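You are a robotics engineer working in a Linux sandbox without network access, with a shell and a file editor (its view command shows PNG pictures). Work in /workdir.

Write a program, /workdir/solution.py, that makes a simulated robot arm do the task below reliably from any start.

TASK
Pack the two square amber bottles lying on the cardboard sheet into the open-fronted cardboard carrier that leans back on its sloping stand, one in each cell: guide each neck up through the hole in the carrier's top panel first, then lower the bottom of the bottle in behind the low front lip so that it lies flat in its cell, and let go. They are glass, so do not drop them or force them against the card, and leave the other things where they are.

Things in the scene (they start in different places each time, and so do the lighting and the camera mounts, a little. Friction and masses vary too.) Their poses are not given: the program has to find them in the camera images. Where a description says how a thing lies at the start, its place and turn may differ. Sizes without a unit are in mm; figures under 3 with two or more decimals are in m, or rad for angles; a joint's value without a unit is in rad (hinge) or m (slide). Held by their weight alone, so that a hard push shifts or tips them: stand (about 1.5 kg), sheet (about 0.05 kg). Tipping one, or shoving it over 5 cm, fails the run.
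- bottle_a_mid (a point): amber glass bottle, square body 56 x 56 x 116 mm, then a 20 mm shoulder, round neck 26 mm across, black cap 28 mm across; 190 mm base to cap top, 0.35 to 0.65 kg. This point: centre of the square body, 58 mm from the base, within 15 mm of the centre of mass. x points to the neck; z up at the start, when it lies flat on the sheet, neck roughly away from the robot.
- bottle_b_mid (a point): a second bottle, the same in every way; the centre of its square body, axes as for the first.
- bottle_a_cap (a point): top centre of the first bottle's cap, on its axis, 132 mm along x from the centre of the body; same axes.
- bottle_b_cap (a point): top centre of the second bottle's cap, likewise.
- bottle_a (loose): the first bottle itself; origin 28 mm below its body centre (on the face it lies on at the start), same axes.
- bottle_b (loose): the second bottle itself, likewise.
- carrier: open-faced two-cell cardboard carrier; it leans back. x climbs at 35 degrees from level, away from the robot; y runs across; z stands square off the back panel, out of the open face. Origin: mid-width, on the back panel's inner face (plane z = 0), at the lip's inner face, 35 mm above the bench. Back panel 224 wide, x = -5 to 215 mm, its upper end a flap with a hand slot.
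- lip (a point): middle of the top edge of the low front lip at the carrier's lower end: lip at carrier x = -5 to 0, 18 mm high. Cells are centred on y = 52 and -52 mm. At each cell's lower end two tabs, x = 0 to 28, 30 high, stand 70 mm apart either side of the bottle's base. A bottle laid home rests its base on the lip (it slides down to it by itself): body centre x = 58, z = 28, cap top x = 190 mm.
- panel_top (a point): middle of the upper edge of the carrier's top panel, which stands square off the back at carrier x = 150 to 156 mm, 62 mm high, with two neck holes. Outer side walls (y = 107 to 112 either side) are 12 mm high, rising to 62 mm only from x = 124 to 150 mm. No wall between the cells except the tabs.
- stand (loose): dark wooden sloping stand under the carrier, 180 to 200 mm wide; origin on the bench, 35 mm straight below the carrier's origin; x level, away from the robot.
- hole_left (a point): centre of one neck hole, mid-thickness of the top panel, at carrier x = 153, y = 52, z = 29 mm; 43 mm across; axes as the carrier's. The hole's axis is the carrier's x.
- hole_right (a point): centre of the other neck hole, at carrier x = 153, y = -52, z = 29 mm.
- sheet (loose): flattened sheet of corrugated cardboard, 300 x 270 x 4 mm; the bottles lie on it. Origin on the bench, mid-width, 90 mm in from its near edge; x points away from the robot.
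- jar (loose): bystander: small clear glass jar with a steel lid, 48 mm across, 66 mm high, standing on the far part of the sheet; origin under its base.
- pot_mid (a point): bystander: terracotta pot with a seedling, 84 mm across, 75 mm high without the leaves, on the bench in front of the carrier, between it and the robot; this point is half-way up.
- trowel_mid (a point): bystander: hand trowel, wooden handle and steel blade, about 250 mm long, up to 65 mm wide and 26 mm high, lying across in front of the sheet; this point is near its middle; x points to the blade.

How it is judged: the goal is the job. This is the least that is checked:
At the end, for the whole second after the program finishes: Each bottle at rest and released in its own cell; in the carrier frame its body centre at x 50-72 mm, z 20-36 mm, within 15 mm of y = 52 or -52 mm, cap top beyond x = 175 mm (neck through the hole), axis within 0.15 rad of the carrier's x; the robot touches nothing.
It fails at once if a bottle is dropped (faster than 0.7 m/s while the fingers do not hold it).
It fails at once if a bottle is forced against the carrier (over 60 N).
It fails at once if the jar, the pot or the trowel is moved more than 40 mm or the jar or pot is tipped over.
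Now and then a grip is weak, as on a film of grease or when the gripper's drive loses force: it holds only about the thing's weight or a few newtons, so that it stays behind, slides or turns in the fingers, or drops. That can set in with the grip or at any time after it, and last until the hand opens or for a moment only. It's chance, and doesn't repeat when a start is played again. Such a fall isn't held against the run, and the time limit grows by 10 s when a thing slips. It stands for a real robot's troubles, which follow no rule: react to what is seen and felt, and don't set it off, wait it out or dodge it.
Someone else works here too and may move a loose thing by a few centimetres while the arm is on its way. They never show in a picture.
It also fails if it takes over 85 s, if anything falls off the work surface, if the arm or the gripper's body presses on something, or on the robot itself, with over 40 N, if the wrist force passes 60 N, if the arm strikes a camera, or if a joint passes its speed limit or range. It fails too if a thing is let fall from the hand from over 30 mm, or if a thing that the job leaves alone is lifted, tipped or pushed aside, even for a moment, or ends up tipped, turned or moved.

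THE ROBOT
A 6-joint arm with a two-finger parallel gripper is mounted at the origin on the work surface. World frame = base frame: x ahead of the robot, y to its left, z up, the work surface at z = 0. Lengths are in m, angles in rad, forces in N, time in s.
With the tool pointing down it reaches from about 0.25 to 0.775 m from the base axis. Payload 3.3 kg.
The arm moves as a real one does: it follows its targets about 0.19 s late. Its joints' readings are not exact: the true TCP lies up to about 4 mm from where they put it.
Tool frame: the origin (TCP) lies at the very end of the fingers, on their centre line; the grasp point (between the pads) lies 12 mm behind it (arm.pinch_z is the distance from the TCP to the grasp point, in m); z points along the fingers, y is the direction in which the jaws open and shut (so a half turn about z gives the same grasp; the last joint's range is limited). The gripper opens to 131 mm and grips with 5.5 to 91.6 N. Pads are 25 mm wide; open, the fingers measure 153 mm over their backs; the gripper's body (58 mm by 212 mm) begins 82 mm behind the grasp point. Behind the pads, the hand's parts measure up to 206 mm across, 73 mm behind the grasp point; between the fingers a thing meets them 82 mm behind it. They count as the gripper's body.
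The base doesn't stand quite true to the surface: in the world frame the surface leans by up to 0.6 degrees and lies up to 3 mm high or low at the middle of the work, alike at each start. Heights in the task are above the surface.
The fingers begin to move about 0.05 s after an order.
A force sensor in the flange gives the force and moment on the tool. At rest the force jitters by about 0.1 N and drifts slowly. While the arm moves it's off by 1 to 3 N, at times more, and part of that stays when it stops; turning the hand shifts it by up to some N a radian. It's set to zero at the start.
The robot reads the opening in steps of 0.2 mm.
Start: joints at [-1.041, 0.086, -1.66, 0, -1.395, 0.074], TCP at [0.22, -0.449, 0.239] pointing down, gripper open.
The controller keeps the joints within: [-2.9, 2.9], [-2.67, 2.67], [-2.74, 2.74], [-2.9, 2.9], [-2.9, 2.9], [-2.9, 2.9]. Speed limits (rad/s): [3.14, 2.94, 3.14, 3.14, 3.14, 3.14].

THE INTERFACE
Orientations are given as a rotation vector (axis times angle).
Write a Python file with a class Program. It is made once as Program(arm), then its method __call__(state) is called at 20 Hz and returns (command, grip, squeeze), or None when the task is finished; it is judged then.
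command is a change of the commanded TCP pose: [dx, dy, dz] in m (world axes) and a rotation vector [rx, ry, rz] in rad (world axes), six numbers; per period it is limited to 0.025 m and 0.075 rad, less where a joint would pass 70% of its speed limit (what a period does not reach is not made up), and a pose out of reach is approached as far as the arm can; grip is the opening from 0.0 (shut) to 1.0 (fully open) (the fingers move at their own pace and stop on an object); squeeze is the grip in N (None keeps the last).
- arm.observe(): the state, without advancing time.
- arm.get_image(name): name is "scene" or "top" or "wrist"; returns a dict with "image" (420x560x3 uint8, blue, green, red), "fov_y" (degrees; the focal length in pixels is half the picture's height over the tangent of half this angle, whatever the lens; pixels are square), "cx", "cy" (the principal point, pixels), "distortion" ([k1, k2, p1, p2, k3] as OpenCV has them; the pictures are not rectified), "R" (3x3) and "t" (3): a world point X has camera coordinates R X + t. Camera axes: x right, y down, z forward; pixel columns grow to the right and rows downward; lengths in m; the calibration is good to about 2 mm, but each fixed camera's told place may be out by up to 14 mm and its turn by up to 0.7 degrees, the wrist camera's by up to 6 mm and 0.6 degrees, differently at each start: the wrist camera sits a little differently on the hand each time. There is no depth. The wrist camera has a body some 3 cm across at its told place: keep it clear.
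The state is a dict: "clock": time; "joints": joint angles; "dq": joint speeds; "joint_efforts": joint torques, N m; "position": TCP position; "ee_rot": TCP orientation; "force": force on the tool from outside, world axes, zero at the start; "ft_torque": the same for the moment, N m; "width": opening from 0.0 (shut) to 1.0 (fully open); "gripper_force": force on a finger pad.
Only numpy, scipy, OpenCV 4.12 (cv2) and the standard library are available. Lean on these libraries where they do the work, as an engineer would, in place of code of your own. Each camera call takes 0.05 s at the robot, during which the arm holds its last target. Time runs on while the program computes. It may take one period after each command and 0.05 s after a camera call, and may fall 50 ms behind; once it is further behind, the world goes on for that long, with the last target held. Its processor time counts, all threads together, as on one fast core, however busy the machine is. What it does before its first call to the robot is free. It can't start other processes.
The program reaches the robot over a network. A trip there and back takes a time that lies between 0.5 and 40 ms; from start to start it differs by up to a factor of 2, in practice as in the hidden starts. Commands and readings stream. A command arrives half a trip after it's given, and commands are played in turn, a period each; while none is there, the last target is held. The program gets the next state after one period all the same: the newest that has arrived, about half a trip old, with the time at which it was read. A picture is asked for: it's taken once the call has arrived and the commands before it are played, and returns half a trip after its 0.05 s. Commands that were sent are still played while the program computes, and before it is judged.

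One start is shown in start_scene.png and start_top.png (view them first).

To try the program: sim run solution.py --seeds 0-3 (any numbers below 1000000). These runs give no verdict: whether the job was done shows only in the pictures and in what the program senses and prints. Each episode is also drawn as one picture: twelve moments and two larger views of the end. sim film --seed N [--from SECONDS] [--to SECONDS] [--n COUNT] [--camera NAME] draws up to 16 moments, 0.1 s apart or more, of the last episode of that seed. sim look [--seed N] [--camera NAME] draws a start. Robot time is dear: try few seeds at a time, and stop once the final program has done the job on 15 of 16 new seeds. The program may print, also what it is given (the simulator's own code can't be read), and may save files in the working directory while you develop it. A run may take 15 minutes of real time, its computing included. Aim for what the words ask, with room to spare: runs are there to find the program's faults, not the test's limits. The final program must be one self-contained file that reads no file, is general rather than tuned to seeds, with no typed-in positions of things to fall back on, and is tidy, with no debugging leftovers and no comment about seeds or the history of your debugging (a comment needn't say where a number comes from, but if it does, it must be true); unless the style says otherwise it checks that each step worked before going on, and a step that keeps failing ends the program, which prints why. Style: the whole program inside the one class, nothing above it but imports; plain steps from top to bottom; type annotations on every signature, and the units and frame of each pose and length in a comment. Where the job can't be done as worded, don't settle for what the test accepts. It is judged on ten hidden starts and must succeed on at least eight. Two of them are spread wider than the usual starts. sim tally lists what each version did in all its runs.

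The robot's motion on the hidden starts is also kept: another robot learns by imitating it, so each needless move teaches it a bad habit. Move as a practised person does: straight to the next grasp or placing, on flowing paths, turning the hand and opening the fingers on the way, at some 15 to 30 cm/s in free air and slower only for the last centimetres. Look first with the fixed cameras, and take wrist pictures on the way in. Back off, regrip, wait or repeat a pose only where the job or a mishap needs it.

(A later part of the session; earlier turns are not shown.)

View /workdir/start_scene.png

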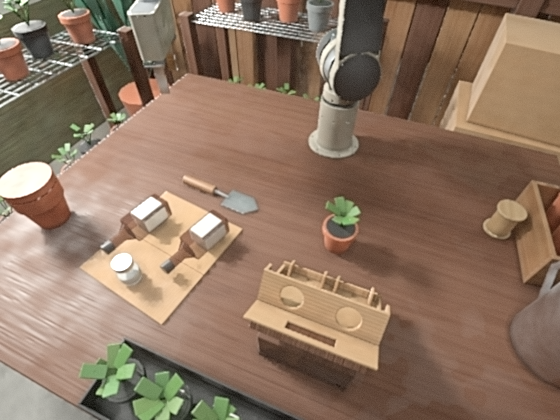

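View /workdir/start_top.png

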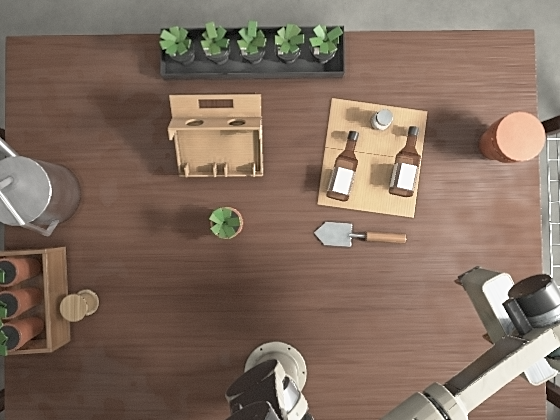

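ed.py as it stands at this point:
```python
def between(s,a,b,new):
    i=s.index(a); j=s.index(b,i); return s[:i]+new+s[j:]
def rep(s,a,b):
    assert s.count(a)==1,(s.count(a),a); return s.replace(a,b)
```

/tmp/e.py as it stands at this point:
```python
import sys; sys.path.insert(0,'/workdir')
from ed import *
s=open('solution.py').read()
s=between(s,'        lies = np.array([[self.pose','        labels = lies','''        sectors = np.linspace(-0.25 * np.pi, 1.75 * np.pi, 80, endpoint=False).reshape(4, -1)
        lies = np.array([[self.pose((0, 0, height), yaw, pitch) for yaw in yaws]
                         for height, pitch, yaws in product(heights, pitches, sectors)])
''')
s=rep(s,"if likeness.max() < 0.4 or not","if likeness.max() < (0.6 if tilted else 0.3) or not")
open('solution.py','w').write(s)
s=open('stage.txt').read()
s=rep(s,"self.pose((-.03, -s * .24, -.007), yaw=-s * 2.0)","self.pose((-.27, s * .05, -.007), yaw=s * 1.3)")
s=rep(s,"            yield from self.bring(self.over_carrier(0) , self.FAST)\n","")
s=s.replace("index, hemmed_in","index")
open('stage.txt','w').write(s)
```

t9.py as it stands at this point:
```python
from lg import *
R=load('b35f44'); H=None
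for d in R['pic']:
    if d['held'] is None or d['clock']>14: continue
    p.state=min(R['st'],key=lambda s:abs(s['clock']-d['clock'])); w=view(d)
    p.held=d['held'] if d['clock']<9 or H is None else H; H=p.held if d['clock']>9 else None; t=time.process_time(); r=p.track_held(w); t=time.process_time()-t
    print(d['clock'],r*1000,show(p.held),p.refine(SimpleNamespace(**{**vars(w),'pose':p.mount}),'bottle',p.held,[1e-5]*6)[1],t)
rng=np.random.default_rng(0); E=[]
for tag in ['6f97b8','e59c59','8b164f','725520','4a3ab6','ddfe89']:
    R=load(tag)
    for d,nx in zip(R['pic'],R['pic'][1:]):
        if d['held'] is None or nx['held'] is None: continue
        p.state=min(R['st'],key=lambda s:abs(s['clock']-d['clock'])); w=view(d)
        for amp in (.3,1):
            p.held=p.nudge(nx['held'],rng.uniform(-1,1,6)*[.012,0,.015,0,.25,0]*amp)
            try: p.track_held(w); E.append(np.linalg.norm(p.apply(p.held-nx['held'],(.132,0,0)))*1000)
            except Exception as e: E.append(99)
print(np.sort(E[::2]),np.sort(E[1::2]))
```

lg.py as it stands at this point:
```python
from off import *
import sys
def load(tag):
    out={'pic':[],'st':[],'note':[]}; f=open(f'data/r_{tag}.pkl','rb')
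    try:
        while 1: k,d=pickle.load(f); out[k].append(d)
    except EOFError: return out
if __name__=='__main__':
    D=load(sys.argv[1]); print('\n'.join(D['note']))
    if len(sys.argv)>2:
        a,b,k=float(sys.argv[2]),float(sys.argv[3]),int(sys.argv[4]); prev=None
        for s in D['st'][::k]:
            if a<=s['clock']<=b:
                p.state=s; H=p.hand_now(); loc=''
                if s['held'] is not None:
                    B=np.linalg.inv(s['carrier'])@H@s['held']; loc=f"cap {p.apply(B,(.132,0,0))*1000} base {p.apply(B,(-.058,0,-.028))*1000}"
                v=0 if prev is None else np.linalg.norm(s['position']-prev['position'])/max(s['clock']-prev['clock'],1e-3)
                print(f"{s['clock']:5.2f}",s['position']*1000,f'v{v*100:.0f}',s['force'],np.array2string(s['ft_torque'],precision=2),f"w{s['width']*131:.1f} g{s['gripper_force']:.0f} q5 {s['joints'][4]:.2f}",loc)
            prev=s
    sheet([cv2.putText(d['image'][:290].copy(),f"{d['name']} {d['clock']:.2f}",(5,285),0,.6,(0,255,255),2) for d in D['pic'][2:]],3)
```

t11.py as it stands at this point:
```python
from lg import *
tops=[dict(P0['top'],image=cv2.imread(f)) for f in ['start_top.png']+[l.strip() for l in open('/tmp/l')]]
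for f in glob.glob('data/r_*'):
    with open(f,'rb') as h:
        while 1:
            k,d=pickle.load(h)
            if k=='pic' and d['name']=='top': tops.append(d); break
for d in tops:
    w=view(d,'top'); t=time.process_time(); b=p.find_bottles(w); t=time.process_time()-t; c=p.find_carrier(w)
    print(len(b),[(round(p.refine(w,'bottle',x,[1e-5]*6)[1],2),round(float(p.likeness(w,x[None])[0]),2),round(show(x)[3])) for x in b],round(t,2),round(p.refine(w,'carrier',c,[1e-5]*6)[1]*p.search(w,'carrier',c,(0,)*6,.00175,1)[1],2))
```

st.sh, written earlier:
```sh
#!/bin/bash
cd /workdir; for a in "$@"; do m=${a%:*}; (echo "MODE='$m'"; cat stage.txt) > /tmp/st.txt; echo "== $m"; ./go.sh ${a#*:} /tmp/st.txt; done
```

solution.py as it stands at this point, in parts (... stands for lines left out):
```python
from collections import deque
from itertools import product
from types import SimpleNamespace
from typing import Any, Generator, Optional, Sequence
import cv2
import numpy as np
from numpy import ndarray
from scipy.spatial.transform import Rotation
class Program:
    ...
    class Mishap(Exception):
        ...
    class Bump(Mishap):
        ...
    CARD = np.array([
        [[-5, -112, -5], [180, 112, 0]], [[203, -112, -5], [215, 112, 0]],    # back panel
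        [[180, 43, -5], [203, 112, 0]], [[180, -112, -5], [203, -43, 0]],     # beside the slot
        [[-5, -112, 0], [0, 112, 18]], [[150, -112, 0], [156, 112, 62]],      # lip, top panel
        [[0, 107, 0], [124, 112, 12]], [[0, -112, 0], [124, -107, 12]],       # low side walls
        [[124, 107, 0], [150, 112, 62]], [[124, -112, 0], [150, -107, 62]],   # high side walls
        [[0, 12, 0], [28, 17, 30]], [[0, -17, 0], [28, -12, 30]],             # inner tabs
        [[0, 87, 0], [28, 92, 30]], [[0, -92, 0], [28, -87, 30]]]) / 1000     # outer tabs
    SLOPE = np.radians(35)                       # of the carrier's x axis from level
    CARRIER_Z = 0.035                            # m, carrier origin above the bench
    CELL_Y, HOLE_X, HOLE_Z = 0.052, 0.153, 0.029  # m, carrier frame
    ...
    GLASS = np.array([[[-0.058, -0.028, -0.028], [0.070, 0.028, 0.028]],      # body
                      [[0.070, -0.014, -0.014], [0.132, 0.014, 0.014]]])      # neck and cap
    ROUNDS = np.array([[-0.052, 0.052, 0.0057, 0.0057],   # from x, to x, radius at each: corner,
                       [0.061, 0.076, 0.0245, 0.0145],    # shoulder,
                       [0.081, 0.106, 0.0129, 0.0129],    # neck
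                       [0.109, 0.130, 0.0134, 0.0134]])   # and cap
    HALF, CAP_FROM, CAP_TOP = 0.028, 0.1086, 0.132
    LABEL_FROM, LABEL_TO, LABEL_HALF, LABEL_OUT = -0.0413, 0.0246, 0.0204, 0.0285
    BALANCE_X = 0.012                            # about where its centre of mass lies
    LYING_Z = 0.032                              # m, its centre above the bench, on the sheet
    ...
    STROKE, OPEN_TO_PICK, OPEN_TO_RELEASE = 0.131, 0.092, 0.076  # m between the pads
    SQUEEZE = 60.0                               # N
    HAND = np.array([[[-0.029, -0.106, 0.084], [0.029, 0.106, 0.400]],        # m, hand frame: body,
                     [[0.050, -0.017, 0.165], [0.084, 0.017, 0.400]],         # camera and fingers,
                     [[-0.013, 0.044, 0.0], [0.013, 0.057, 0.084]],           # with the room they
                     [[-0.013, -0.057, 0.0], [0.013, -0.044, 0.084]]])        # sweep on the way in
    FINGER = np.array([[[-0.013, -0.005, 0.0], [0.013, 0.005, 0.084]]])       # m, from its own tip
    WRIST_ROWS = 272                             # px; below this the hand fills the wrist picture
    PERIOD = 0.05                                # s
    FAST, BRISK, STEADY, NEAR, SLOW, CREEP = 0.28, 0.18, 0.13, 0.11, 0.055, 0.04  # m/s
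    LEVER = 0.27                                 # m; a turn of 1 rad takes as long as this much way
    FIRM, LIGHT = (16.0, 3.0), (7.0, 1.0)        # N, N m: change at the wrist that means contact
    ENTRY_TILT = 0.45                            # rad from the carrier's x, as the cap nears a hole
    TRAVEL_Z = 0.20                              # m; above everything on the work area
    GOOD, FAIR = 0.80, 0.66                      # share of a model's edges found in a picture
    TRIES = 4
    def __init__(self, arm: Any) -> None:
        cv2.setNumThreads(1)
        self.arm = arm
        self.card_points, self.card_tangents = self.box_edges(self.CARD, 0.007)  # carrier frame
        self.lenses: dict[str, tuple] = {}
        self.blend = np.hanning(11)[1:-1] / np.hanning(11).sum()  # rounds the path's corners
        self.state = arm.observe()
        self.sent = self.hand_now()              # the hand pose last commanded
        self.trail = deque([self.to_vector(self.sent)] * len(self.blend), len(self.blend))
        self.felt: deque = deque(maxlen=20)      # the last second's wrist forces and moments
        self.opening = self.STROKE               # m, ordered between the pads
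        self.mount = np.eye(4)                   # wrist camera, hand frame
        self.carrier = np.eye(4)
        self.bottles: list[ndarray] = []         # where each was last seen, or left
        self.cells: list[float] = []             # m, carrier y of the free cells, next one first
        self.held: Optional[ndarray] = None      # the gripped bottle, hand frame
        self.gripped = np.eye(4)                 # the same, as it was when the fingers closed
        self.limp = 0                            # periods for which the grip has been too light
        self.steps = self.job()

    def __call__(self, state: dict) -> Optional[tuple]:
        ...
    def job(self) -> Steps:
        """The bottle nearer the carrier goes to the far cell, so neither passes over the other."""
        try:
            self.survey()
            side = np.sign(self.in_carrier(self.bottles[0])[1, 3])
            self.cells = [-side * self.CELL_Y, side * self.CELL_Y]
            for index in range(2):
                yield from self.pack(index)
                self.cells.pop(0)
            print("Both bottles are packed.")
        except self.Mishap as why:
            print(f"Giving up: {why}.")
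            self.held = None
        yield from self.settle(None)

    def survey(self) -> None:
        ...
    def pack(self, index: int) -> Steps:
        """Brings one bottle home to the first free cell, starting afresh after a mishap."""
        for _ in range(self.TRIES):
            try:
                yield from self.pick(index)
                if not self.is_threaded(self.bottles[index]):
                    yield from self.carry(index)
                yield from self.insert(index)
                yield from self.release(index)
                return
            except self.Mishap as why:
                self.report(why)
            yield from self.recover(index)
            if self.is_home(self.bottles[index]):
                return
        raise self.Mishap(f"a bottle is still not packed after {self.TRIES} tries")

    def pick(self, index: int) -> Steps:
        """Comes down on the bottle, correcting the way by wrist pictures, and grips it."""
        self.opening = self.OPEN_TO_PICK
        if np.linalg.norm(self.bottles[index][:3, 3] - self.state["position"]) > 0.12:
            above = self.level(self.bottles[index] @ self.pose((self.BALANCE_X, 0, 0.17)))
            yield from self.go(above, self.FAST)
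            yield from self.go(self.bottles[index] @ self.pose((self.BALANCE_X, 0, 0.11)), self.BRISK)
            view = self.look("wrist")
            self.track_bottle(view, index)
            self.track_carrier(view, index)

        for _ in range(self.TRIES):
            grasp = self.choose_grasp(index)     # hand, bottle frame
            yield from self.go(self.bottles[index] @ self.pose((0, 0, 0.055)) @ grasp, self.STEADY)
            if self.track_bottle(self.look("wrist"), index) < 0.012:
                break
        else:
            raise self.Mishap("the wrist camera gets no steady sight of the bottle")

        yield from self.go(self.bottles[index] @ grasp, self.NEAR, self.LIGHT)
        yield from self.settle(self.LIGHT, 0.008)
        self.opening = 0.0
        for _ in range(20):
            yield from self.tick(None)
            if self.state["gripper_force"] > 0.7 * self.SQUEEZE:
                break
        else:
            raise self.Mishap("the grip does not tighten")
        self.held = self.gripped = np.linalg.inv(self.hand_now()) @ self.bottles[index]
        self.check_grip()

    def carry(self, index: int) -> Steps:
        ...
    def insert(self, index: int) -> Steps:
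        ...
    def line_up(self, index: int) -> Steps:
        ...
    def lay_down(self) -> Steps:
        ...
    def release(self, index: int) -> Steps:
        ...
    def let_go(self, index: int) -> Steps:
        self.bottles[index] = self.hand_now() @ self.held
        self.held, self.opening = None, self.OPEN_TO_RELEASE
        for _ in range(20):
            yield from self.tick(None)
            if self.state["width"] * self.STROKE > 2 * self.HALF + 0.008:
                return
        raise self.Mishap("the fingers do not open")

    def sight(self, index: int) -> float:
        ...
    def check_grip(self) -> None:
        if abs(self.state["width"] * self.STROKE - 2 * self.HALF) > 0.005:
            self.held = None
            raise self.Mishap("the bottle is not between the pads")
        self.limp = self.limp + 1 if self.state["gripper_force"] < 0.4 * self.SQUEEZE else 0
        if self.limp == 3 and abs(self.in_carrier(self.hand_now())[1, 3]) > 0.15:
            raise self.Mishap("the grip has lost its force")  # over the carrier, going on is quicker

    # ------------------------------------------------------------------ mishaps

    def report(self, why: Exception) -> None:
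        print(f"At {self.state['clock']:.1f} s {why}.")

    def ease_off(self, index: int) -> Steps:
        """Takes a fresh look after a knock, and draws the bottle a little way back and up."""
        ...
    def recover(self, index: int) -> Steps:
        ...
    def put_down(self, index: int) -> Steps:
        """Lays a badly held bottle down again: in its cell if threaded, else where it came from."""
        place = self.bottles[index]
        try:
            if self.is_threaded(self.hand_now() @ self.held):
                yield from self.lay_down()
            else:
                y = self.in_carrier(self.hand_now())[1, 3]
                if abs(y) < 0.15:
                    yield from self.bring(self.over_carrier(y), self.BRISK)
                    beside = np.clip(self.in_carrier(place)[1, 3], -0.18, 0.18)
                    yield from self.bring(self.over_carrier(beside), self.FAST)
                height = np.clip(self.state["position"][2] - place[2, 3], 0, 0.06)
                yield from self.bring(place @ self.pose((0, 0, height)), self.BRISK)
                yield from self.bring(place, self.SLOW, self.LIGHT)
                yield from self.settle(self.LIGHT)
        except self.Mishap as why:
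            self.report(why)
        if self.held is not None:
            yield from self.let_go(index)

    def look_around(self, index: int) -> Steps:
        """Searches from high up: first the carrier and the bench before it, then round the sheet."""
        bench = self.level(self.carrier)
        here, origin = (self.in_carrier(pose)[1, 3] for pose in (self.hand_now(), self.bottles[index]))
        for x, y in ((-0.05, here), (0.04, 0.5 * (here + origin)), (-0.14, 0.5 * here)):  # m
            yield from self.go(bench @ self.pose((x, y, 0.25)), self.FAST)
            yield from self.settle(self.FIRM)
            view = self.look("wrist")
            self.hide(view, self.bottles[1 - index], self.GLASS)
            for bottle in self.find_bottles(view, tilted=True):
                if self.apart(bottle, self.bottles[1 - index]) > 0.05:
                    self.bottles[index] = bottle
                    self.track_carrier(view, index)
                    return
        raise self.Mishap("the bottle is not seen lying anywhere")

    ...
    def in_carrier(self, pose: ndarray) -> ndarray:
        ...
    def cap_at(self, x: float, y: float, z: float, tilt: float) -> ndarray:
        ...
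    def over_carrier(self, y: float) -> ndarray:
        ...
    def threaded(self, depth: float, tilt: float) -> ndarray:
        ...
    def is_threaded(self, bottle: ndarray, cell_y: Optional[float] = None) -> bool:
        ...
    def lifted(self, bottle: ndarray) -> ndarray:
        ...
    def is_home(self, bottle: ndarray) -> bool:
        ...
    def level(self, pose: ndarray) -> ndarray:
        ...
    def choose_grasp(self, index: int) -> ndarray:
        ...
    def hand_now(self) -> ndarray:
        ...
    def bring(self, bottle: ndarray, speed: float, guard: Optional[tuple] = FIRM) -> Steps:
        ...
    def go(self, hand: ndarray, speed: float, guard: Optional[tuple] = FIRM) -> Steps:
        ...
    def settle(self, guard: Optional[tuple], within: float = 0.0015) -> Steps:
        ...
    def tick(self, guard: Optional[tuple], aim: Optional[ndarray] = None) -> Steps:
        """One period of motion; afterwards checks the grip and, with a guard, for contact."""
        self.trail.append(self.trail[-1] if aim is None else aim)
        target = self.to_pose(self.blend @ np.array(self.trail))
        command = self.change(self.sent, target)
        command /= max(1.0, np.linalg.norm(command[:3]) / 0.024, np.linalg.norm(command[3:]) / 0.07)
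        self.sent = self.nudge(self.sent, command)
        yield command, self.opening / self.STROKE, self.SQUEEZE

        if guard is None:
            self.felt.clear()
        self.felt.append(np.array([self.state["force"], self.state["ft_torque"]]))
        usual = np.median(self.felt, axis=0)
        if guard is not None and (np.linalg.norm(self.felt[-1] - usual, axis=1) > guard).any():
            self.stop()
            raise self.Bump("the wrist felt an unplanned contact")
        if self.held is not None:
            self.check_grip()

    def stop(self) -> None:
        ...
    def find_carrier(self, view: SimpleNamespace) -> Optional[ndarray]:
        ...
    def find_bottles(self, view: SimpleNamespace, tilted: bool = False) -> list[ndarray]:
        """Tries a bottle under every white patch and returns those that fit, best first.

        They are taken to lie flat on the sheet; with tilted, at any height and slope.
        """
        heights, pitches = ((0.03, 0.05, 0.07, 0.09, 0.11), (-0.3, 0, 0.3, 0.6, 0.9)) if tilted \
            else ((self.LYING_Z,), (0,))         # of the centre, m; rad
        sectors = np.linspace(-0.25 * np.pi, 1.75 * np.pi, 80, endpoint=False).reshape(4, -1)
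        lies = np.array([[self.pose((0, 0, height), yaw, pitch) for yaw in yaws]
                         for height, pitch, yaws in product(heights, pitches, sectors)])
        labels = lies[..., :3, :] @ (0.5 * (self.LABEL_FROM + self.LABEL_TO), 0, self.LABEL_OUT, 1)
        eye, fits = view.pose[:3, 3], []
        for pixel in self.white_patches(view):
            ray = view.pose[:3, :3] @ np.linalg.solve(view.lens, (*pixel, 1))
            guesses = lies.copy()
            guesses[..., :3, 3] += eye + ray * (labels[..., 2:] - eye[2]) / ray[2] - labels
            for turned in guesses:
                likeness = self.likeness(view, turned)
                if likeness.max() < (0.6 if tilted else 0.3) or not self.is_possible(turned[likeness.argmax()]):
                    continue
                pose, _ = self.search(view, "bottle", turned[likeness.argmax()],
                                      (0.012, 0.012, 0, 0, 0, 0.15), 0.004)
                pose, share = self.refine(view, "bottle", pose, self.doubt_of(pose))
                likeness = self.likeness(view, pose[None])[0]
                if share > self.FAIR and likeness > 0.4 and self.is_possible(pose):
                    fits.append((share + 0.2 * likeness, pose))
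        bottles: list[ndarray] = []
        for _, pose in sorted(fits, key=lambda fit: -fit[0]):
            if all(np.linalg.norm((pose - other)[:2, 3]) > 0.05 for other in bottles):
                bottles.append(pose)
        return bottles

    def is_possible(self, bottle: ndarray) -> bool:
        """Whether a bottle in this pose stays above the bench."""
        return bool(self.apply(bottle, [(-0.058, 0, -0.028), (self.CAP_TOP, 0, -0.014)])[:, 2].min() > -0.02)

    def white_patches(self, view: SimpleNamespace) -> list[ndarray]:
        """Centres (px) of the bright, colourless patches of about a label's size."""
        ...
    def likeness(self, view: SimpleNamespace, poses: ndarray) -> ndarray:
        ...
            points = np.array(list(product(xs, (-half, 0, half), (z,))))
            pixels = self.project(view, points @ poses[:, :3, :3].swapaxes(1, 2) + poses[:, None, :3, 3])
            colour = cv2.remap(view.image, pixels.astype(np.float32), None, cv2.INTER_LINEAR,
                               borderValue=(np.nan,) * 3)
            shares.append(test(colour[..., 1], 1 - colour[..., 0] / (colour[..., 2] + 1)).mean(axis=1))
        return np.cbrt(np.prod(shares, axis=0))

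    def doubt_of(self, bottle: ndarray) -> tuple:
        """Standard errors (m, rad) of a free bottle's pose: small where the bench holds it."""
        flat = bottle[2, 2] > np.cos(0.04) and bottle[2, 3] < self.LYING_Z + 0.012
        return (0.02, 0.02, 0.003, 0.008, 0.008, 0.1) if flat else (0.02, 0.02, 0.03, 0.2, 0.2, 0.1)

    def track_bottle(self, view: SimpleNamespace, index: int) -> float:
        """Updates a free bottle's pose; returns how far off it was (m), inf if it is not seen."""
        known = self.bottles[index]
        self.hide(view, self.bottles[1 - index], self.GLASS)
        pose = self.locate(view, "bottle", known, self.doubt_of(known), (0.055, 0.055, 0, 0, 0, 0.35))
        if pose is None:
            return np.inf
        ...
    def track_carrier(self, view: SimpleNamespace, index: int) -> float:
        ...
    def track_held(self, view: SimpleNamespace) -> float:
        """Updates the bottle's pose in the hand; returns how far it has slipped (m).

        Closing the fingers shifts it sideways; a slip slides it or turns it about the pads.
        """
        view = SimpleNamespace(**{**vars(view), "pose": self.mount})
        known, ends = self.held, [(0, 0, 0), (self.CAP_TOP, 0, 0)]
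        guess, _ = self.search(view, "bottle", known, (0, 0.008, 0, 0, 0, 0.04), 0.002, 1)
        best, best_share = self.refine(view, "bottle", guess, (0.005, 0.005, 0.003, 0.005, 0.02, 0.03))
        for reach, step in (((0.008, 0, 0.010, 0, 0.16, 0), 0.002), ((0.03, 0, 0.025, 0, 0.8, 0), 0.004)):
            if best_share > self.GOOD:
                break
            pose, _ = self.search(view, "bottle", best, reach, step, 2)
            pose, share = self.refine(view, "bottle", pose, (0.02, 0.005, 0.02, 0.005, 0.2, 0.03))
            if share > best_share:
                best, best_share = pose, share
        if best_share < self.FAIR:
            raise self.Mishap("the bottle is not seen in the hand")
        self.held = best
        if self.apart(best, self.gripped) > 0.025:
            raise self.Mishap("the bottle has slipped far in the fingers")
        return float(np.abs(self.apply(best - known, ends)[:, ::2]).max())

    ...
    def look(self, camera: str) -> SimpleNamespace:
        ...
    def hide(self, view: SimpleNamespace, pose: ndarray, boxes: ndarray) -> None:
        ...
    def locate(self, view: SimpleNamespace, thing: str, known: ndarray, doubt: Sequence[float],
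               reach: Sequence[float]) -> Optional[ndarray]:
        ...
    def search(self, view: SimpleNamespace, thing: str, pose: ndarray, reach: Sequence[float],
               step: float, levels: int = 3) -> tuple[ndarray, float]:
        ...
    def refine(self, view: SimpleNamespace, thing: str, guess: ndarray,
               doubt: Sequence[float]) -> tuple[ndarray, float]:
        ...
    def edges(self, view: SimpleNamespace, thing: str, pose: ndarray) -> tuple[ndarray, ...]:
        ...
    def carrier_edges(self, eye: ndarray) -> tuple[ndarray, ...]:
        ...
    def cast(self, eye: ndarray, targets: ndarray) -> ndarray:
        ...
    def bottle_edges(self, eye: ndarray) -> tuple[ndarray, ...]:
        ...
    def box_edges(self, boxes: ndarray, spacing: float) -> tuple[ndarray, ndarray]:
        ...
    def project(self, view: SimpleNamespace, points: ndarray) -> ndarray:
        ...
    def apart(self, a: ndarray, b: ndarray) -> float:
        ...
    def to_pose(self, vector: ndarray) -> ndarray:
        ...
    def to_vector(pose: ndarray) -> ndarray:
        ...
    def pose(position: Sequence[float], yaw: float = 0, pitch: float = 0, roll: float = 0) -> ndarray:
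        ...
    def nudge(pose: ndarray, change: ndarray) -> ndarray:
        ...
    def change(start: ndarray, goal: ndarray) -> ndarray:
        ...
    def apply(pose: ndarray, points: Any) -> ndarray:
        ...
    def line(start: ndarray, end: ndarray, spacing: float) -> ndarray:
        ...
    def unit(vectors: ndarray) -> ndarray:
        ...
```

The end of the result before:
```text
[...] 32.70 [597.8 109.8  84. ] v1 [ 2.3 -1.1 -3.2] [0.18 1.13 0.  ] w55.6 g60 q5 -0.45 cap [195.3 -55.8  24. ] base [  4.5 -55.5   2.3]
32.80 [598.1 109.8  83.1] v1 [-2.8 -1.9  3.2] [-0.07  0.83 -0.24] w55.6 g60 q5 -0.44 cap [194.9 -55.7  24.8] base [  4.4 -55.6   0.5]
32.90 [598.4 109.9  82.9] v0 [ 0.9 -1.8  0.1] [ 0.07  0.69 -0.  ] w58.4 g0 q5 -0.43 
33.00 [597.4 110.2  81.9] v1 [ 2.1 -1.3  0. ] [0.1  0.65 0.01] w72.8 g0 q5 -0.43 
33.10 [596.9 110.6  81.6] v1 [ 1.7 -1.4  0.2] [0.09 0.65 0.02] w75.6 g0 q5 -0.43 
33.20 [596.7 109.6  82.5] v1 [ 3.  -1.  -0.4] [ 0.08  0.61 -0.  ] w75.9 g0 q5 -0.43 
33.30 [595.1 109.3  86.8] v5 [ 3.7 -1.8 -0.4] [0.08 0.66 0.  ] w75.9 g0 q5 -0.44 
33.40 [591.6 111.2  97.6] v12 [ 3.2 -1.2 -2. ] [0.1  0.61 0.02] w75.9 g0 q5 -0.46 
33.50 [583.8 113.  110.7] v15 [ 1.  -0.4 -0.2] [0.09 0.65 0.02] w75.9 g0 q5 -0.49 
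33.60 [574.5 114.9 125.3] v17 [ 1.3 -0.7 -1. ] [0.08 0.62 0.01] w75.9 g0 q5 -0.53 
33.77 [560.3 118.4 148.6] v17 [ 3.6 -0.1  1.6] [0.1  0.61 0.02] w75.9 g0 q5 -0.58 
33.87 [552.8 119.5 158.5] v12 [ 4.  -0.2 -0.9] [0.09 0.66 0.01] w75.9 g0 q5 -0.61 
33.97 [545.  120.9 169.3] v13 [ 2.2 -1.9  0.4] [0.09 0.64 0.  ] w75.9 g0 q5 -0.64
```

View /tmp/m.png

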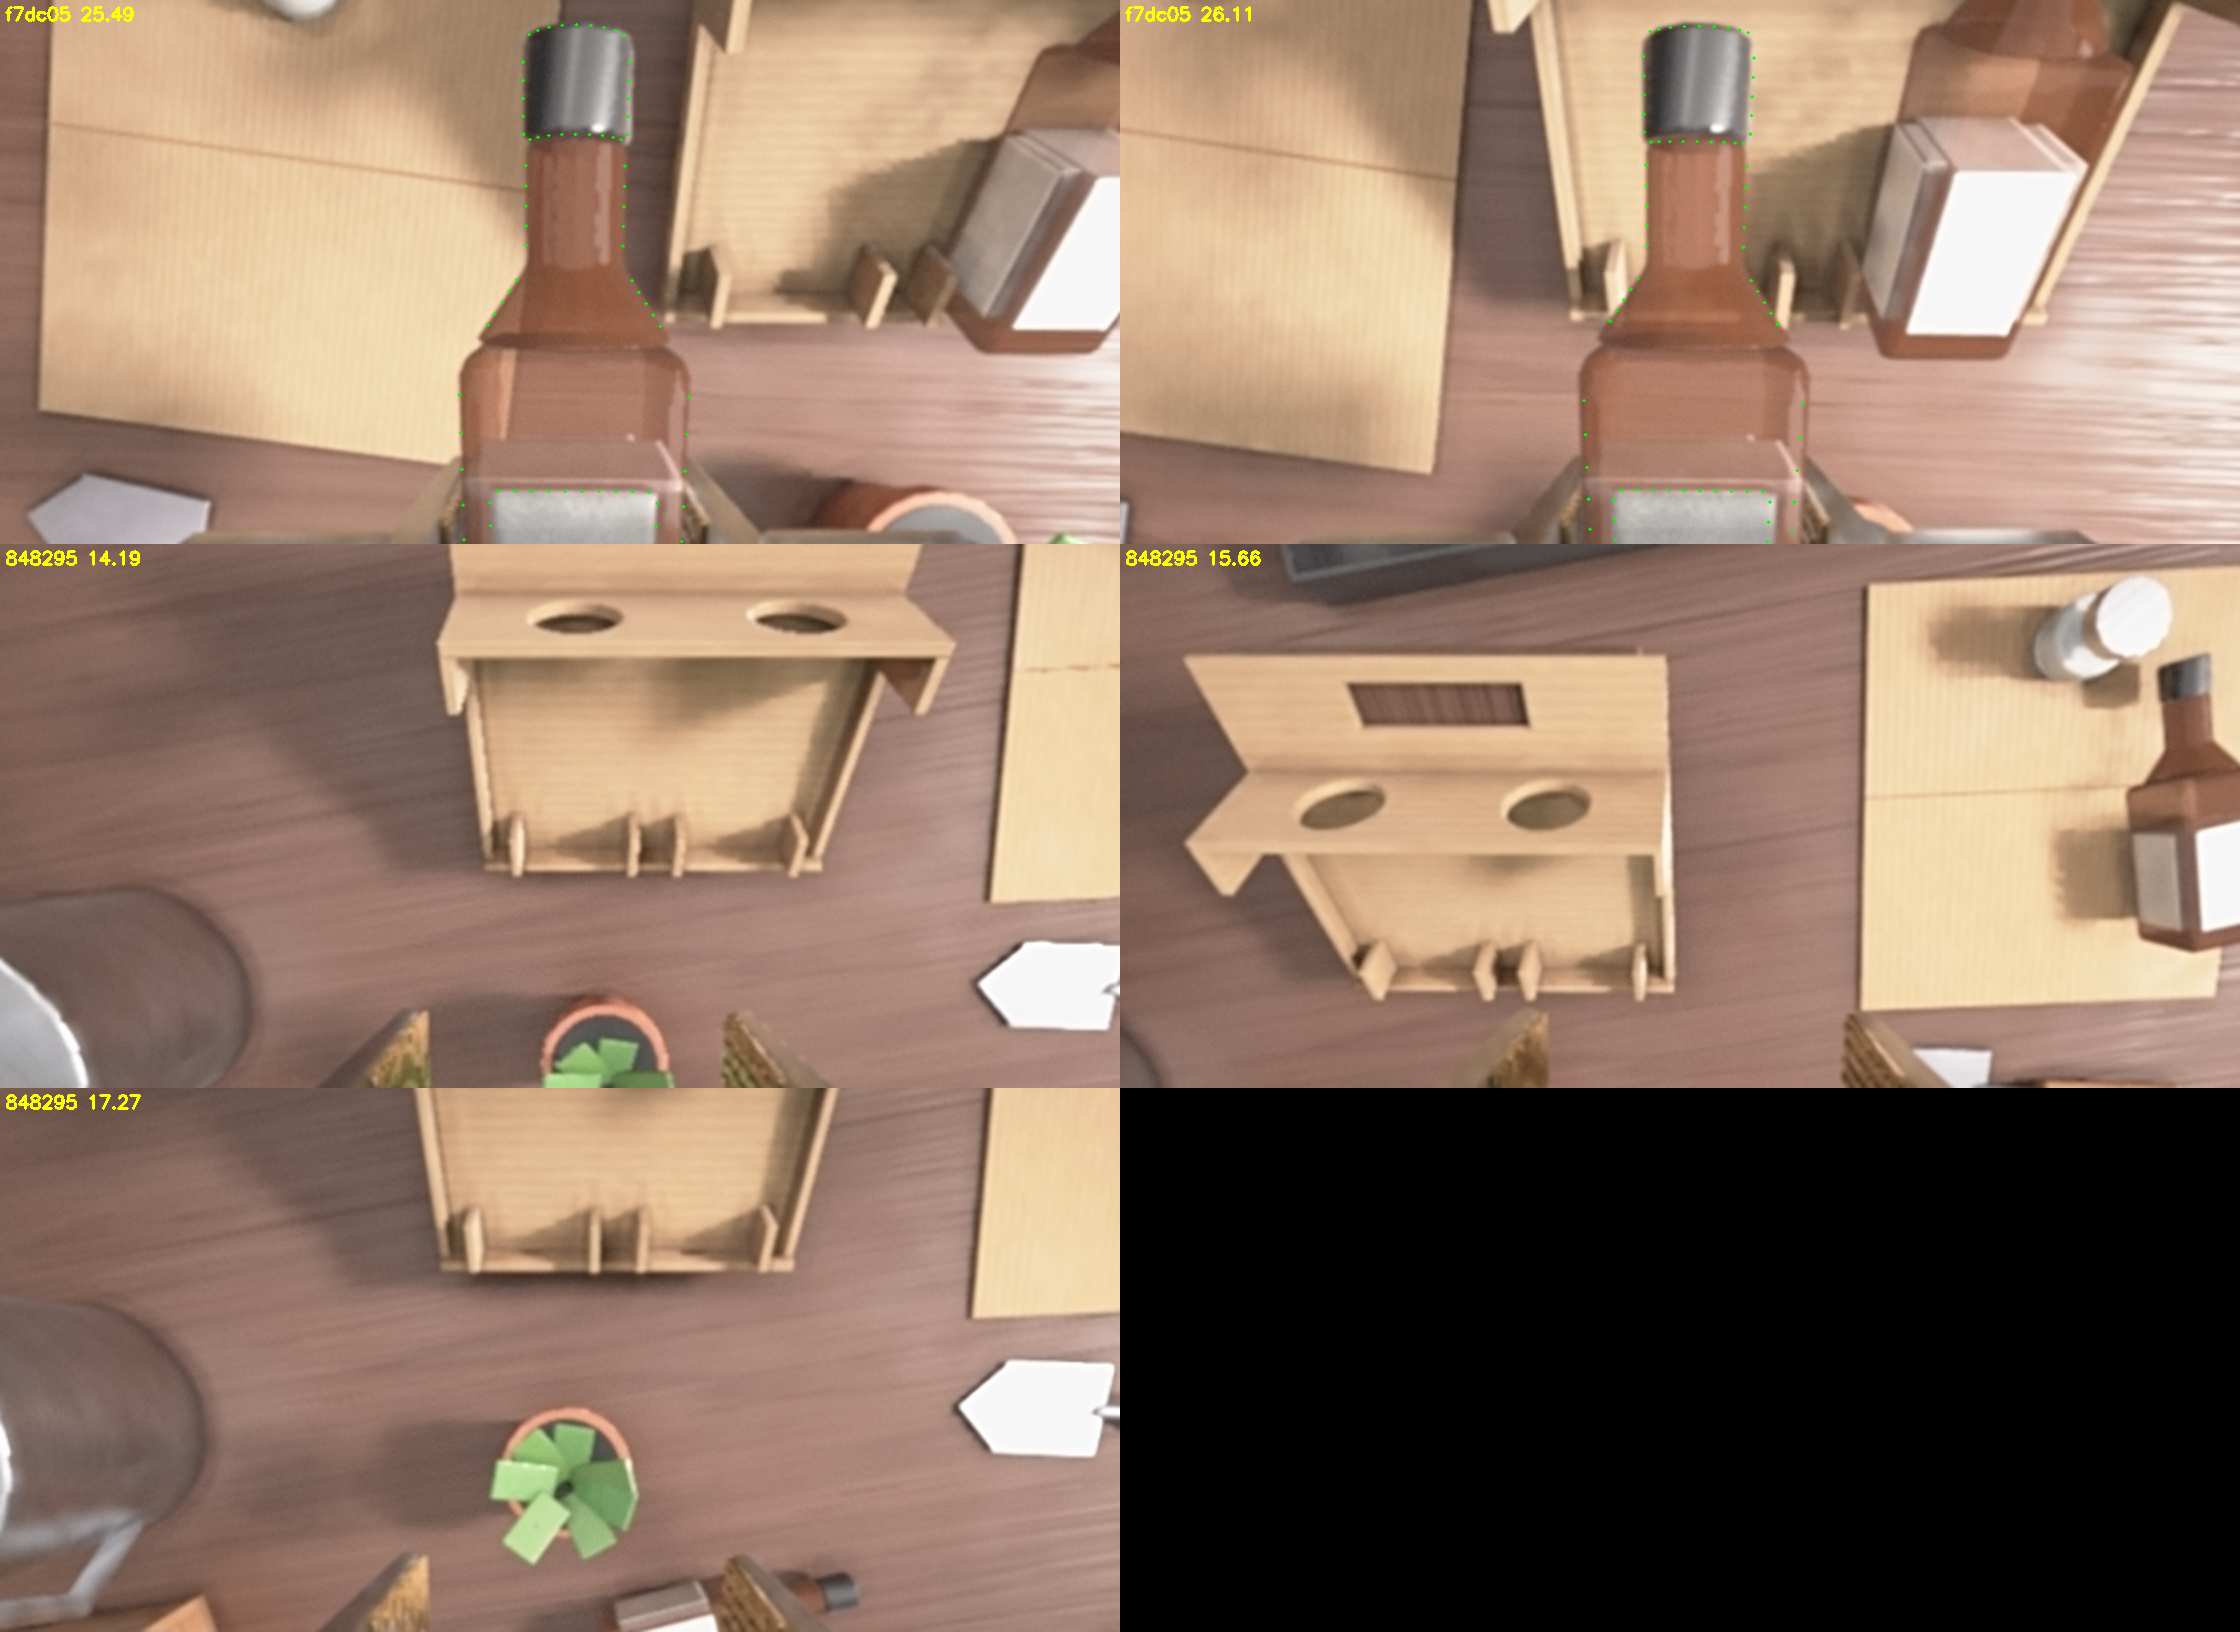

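```bash
cd /workdir; cat > /tmp/e.py <<'E'
import sys; sys.path.insert(0,'/workdir')
from ed import *
s=open('solution.py').read()
s=rep(s,'''0.005, 0.2, 0.03))
            if share > best_share:
''','''0.005, 0.2, 0.03))
            if share > best_share + 0.08:        # a slip is believed only on clear evidence
''')
s=rep(s,"(-0.14, 0.5 * here)","(-0.21, 0.5 * origin)")
s=between(s,'        self.limp = self.limp + 1','    # ------------------------------------------------------------------ mishaps','''        if self.state["gripper_force"] < 0.4 * self.SQUEEZE:
            self.patience -= 1
            # Once over the carrier, the cell is nearer than the way back.
            if self.patience == 0 and abs(self.in_carrier(self.hand_now())[1, 3]) > 0.15:
                raise self.Mishap("the grip has lost its force")

''')
s=rep(s,"        self.limp = 0                            # periods for which the grip has been too light","        self.patience = 0                        # periods of too light a grip still put up with")
s=rep(s,"        self.check_grip()\n\n    def carry","        self.patience = 3\n        self.check_grip()\n\n    def carry")
s=rep(s,'''        for _ in range(20):
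            yield from self.tick(None)
            if self.state["gripper_force"]''','''        for _ in range(15):
            yield from self.tick(None)
            if self.state["gripper_force"]''')
s=rep(s,"        place = self.bottles[index]\n        try:","        place, self.patience = self.bottles[index], 0\n        try:")
s=rep(s,'''        except self.Mishap as why:
            self.report(why)
        if self.held is not None:
''','''        except self.Bump:                        # it has touched down, unless still on the way
            bottle = self.hand_now() @ self.held
            if not self.is_threaded(bottle) and np.linalg.norm((bottle - place)[:2, 3]) > 0.05:
                raise
        except self.Mishap as why:               # it has slid out of the fingers
            self.report(why)
        if self.held is not None:
''')
open('solution.py','w').write(s)
s=open('stage.txt').read()
s=rep(s,"        return r\n","        if MODE == 'late' and self.n == 2: self.bottles[i] = self.nudge(self.bottles[i], np.r_[-.01, .03, 0, 0, 0, 0])\n        return r\n")
open('stage.txt','w').write(s)
E
python3 /tmp/e.py; python3 t9.py | head -5; ./st.sh bench:2 late:22
```

```text
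5.7583 1.5147391862772481 [-10.8  -0.9  10.9  -0.2  -0.1  -0. ] 0.9018218623481782 0.023362489999999958
6.675 0.3944173429946962 [-10.7  -0.8  11.4  -0.3   0.1  -0. ] 0.9412955465587045 0.010926816000000006
7.3917 0.5953775168795403 [-10.7  -0.9  12.   -0.2   0.5  -0. ] 0.9412955465587045 0.009837572000000017
9.9083 7.0575641964504605 [-13.4  -0.8   7.1  -0.3   1.4  -0. ] 0.902834008097166 0.05568137400000006
12.8667 8.95775724182879 [-13.4  -1.1  10.1  -0.1   3.6   0. ] 0.8704453441295547 0.045368824000000085
== bench
seed 2: ran (19.27 s, 0.68 s of it while the program computed)
  peaks (forces smoothed over 0.04 s; joint_speed as a share of its limit): {'wrist_N': 5.68, 'joint_speed': 0.51}
    tag b9bf60
    At 13.0 s STAGED drop.
    Giving up: the bottle is not seen lying anywhere.
seed 2 drawn, picture: /workdir/pics/film_32_2.png
1 run
b9bf60 hand-carrier 80 q5min 0.87
   no insertion 4.5417 9.2417
    [b16.5/41-97 c16.5/55-76 b2.2/94 binf/0-26-0-26-0-16]
== late
seed 22: ran (23.96 s, 0.25 s of it while the program computed)
  peaks (forces smoothed over 0.04 s; joint_speed as a share of its limit): {'wrist_N': 7.03, 'joint_speed': 0.3}
    tag 560aae
    in cell [58.9, -51.5, 23.9, -0.2, 0.6, 1.2] [90]
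    in cell [58.7, 50.8, 24.6, -0.1, 0.8, 0.2] [87]
    Both bottles are packed.
seed 22 drawn, picture: /workdir/pics/film_33_22.png
1 run
560aae hand-carrier 44 q5min 0.41
   pot 10 free 16 entry [-0.6  1.5] worst [ 2.5 -2.2] tab -0.6 lip 5.4 end [  5.4 -52.    1.9]
   pot 33 free 16 entry [-1.4  1.5] worst [0.7 3. ] tab -0.7 lip 5.4 end [ 5.4 52.   1.9]
    [b6.3/94 c5.8/52-90 b2.1/90 h2.1/96 cinf/ h0.1/87 c1.8/79-79 h0.1/89 c0.7/75-75 b5.4/90 b8.2/91 cinf/ b1.7/86 h1.6/97 cinf/ h0.5/87 c1.3/84 h0.5/85 c0.8/83 b5.4/87]
```

```bash
cd /workdir; tail -7 stage.txt; python3 lg.py 560aae 2.5 5 2 | tail -24 | cut -c1-120; cat > t12.py <<'E'
from lg import *
R=load('b9bf60'); d=[d for d in R['pic'] if d['name']=='wrist'][-1]; p.state=R['st'][-1]; w=view(d)
r0=p.refine
def rf(*a):
    r=r0(*a); print(show(r[0]),r[1],p.likeness(w,r[0][None])); return r
p.refine=rf
print(p.white_patches(w)); F=p.find_bottles(w,True); cv2.imwrite('/tmp/m.png',draw(w,[('bottle',b) for b in F]))
E
python3 t12.py
```

View /tmp/m.png

```text
        if self.once('miss'): self.carrier = self.nudge(self.carrier, np.r_[0, .0, .0, 0, 0, 0]) @ self.pose((0, .025, 0))
    n = 0
    def track_bottle(self, v, i):
        r = Dev.track_bottle(self, v, i); self.n += 1
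        if MODE == 'moved' and self.n == 1: self.bottles[i] = self.nudge(self.bottles[i], np.r_[-.025, .03, 0, 0, 0, .15])
        if MODE == 'late' and self.n == 2: self.bottles[i] = self.nudge(self.bottles[i], np.r_[-.01, .03, 0, 0, 0, 0])
        return r
 2.53 [445.5 -26.8 211.5] v28 [ 2.4 -2.   2.6] [-0.03 -0.04 -0.09] w92.0 g0 q5 -1.33 
 2.63 [458.8  -2.2 210. ] v28 [ 0.6 -2.  -1.1] [-0.05 -0.02 -0.07] w92.0 g0 q5 -1.33 
 2.73 [472.1  22.4 208.5] v28 [ 0.6 -1.5 -0.4] [-0.02 -0.03 -0.06] w92.0 g0 q5 -1.33 
 2.83 [485.4  46.8 207. ] v28 [ 2.   0.1 -0.5] [-0.   -0.04 -0.05] w92.0 g0 q5 -1.33 
 2.93 [498.1  69.9 204.4] v26 [ 2.2 -0.5  1.2] [ 0.04 -0.07 -0.07] w92.0 g0 q5 -1.32 
 3.03 [508.2  88.3 198.7] v22 [2.4 0.7 1.3] [ 0.09 -0.1  -0.07] w92.0 g0 q5 -1.31 
 3.19 [516.1 102.9 182.6] v15 [ 1.3  0.5 -0.3] [ 0.02 -0.   -0.07] w92.0 g0 q5 -1.29 
 3.29 [520.8 106.3 173.6] v11 [2.6 1.1 0.8] [ 0.05 -0.09 -0.04] w92.0 g0 q5 -1.26 
 3.39 [521.6 107.2 159.3] v14 [ 1.6  0.3 -1.2] [-0.01 -0.04 -0.07] w92.0 g0 q5 -1.23 
 3.49 [520.6 107.4 143.1] v16 [ 2.6 -1.9 -0.5] [ 0.01 -0.05 -0.08] w92.0 g0 q5 -1.20 
 3.59 [520.6 107.7 128.5] v15 [ 1.1 -1.6  1.1] [ 0.   -0.04 -0.06] w92.0 g0 q5 -1.18 
 3.75 [521.2 108.2 108.1] v13 [ 2.8 -0.4 -0.6] [ 0.01 -0.08 -0.09] w92.0 g0 q5 -1.14 
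 3.85 [521.4 108.5  98.6] v9 [ 1.4 -0.8  1.1] [ 0.   -0.04 -0.08] w92.0 g0 q5 -1.12 
 3.95 [522.2 109.3  88.8] v10 [ 3.  -0.2  1.2] [-0.02 -0.07 -0.08] w92.0 g0 q5 -1.10 
 4.05 [521.8 110.8  77.4] v11 [3.1 0.2 1.1] [ 0.   -0.07 -0.06] w92.0 g0 q5 -1.08 
 4.15 [520.7 113.6  66.3] v12 [ 3.2 -2.3  1. ] [-0.02 -0.07 -0.09] w92.0 g0 q5 -1.06 
 4.25 [519.4 117.7  56.3] v11 [ 2.2 -1.1 -0.2] [-0.02 -0.05 -0.08] w92.0 g0 q5 -1.04 
 4.35 [518.  122.4  46.8] v11 [ 2.8 -2.2  0.8] [ 0.   -0.07 -0.08] w92.0 g0 q5 -1.02 
 4.45 [516.5 127.2  37.5] v11 [ 1.6 -0.1 -0.4] [-0.03 -0.07 -0.11] w92.0 g0 q5 -1.00 
 4.55 [515.  131.6  28.8] v10 [ 2.8 -2.4  1.6] [-0.46 -0.15 -0.11] w92.0 g1 q5 -0.98 
 4.65 [513.6 135.   21.7] v8 [ 2.2 -1.4  2.1] [-0.35 -0.16 -0.05] w92.0 g1 q5 -0.97 
 4.75 [512.7 137.1  17.5] v5 [ 1.9 -1.7  2. ] [-0.38 -0.15 -0.08] w92.0 g1 q5 -0.96 
 4.85 [512.6 138.   16. ] v2 [ 2.4 -3.   1.3] [-0.29 -0.08 -0.03] w79.3 g0 q5 -0.96 
 4.95 [512.5 138.7  15.5] v1 [ 2.3 -2.3  0.8] [-0.21 -0.07 -0.02] w57.3 g0 q5 -0.96 
[array([402.9, 109.1]), array([222.8, 230.6]), array([549.8,  90.3]), array([540.5, 152.7])]
[289.1 205.4  21.6  17.1 -20.   -4. ] 0.414828431372549 [0.6]
[269.6 203.9  37.5 -88.7  20.   -2.9] 0.8416179337231968 [0.8]
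[287.6 197.2  53.6  30.9   4.1  -5.8] 0.39653733833959115 [0.8]
[299.6 198.6  54.7  12.  -24.4  -8.4] 0.4940159574468085 [0.7]
[297.  198.3  58.   12.  -40.9  -1.7] 0.4016472868217055 [0.6]
[272.6 179.6  41.4 -73.4 -32.4  -7. ] 0.603448275862069 [0.8]
[292.3 205.6  69.8  39.9  -4.5   6. ] 0.4863597612958227 [0.]
[300.4 202.4  67.9  25.5 -18.2  -1.8] 0.47894051237516283 [0.7]
[302.1 196.5  63.4  10.9 -28.4  -2.9] 0.46298758865248224 [0.7]
[276.2 191.3  33.5 -70.8 -48.2  -2.7] 0.5571929824561404 [0.]
[299.9 193.9  85.6  31.5  -6.   -3.9] 0.44340425531914895 [0.6]
[307.2 196.2  81.7   9.2 -29.1  -3.9] 0.4521276595744681 [0.8]
[308.6 191.3  84.5  11.5 -29.6  -6.8] 0.46875 [0.8]
[284.4 171.8  53.9 -70.9 -50.6   3.4] 0.5414285714285715 [0.]
[306.  188.7 101.6  39.   13.6  -3.7] 0.3685897435897436 [0.7]
[315.6 186.9 104.   17.2 -13.7  -7.3] 0.42000000000000004 [0.5]
[310.4 196.  110.8  41.6 -20.   -1.2] 0.35384615384615387 [0.]
[316.2 187.5 111.3  12.1 -34.8  -3.5] 0.4512411347517731 [0.7]
[323.3 193.7 112.4  21.6 -50.6  -2.7] 0.30714285714285716 [0.5]
[298.  151.8 100.6 -67.9 -53.5  -4.8] 0.5262237762237763 [0.8]
```

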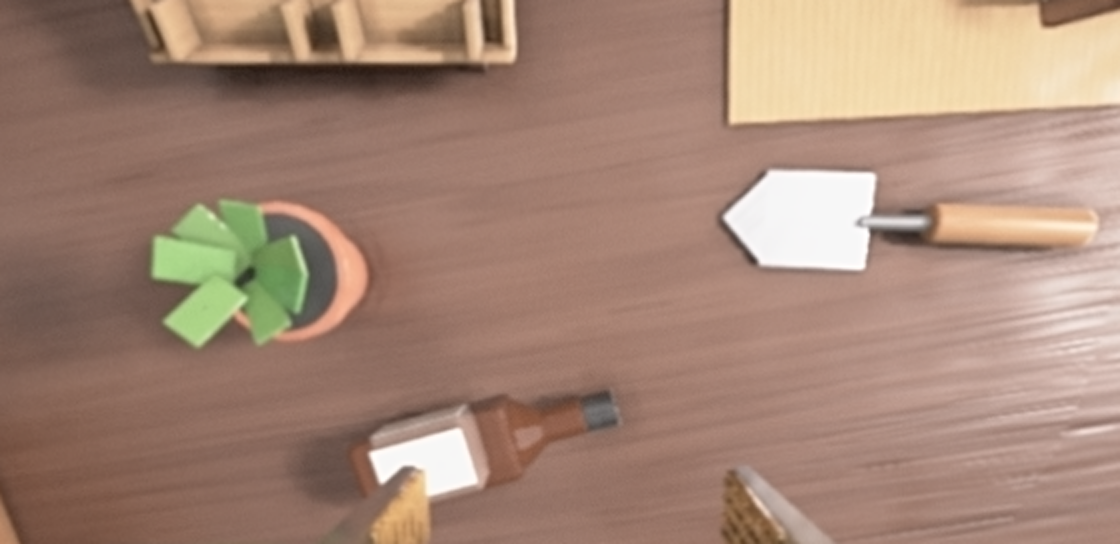

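```bash
cd /workdir; cat > /tmp/e.py <<'E'
import sys; sys.path.insert(0,'/workdir')
from ed import *
s=open('solution.py').read()
s=between(s,'                likeness = self.likeness(view, turned)','                likeness = self.likeness(view, pose[None])','''                likeness = self.likeness(view, turned)
                pose = turned[likeness.argmax()]
                if likeness.max() < (0.3 if self.is_flat(pose) else 0.6) or not self.is_possible(pose):
                    continue
                pose, _ = self.search(view, "bottle", pose, (0.012, 0.012, 0, 0, 0, 0.25), 0.004)
                pose, share = self.refine(view, "bottle", pose, self.doubt_of(pose))
''')
s=between(s,'    def doubt_of(','    def track_bottle(','''    def doubt_of(self, bottle: ndarray) -> tuple:
        """Standard errors (m, rad) of a free bottle's pose: small where the bench holds it."""
        if self.is_flat(bottle):
            return 0.02, 0.02, 0.003, 0.008, 0.008, 0.1
        return 0.02, 0.02, 0.03, 0.2, 0.2, 0.1

''')
s=rep(s,'    def is_possible(','''    def is_flat(self, bottle: ndarray) -> bool:
        return bool(bottle[2, 2] > np.cos(0.04) and bottle[2, 3] < self.LYING_Z + 0.012)

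    def is_possible(''')
open('solution.py','w').write(s)
s=open('stage.txt').read()
s=rep(s,"self.n == 2: self.bottles[i] = self.nudge(self.bottles[i], np.r_[-.01, .03, 0, 0, 0, 0])","self.n <= 2: self.bottles[i] = self.nudge(self.bottles[i], np.r_[-.01, .035, 0, 0, 0, 0]); r = 0.")
open('stage.txt','w').write(s)
E
python3 /tmp/e.py; python3 t12.py | sort -t']' -k2 | tail -4;  python3 t11.py | cut -c1-60 | sort | uniq | awk '$1!=2 || /1[0-9][0-9]\)/'; ./st.sh bench:2 late:22
```

```text
[272.6 179.6  41.4 -73.4 -32.4  -7. ] 0.603448275862069 [0.8]
[267.4 205.7  27.5 -83.9   0.1  -0.1] 0.791578947368421 [1.]
[269.6 203.9  37.5 -88.7  20.   -2.9] 0.8416179337231968 [0.8]
[array([402.9, 109.1]), array([222.8, 230.6]), array([549.8,  90.3]), array([540.5, 152.7])]
3 [(0.97, 0.92, 6), (1.0, 0.76, -14), (0.65, 0.7, 100)] 0.54
3 [(0.98, 0.87, -12), (0.98, 0.76, -14), (0.73, 0.53, -50)] 
3 [(0.99, 0.92, -9), (0.9, 0.87, -8), (0.65, 0.76, -13)] 0.6
3 [(0.99, 0.92, 7), (0.97, 0.96, -3), (0.71, 0.44, -149)] 0.
== bench
seed 2: ran (42.38 s, 0.97 s of it while the program computed)
  peaks (forces smoothed over 0.04 s; joint_speed as a share of its limit): {'wrist_N': 8.53, 'joint_speed': 0.51}
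    tag 0169ec
    At 13.2 s STAGED drop.
    in cell [-223.3, -48.0, 149.5, -77.6, 8.8, -33.9] [90]
    in cell [-225.5, -52.3, 147.8, -77.6, 9.4, -34.0] [92]
    in cell [59.3, 50.1, 25.2, -0.6, 0.7, 0.1] [88]
    in cell [58.9, -53.0, 23.9, -0.5, 0.7, 0.6] [93]
    Both bottles are packed.
seed 2 drawn, picture: /workdir/pics/film_34_2.png
1 run
0169ec hand-carrier 39 q5min 0.50
   no insertion 4.7167 9.4167
   pot 10 free 15 entry [0.5 1.2] worst [-3.7 -4.5] tab -3.8 lip 3.9 end [ 5.2 51.  -0.4]
   pot 32 free 16 entry [0.4 1.1] worst [-3.5 -4. ] tab -3.6 lip 3.5 end [  5.1 -52.9  -0.3]
    [b16.4/41-93 c16.3/52-78 b2.2/95 binf/0-28-0-28-0-18 c6.9/24-50-36-40-80-43-82-39-46-41-66-37-45-52-36-45-52-51-47-39-39-46-42-51-47-57-58-73-72 b6.4/90 c5.2/76-85 b4.1/92 h2.3/87 c1.4/76-73 h0.5/90 c1.8/72-71 h0.3/93 c0.7/82 b5.7/88 b6.4/93 cinf/ b1.9/96 h1.3/95 cinf/ h0.7/91 c1.5/76-76 h0.1/86 c1.1/91 b6.2/93]
== late
seed 22: stopped at 4.39 s: the force at the wrist passed 60 N (4.39 s, 0.37 s of it while the program computed)
  peaks (forces smoothed over 0.04 s; joint_speed as a share of its limit): {'wrist_N': 71.11, 'joint_speed': 0.22}
    tag 528b5e
    At 4.4 s the wrist felt an unplanned contact.
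seed 22 drawn, picture: /workdir/pics/film_35_22.png
1 run
528b5e hand-carrier 112 q5min 1.04
    [b6.4/93 c5.9/57-91 b37.0/33-90]
```

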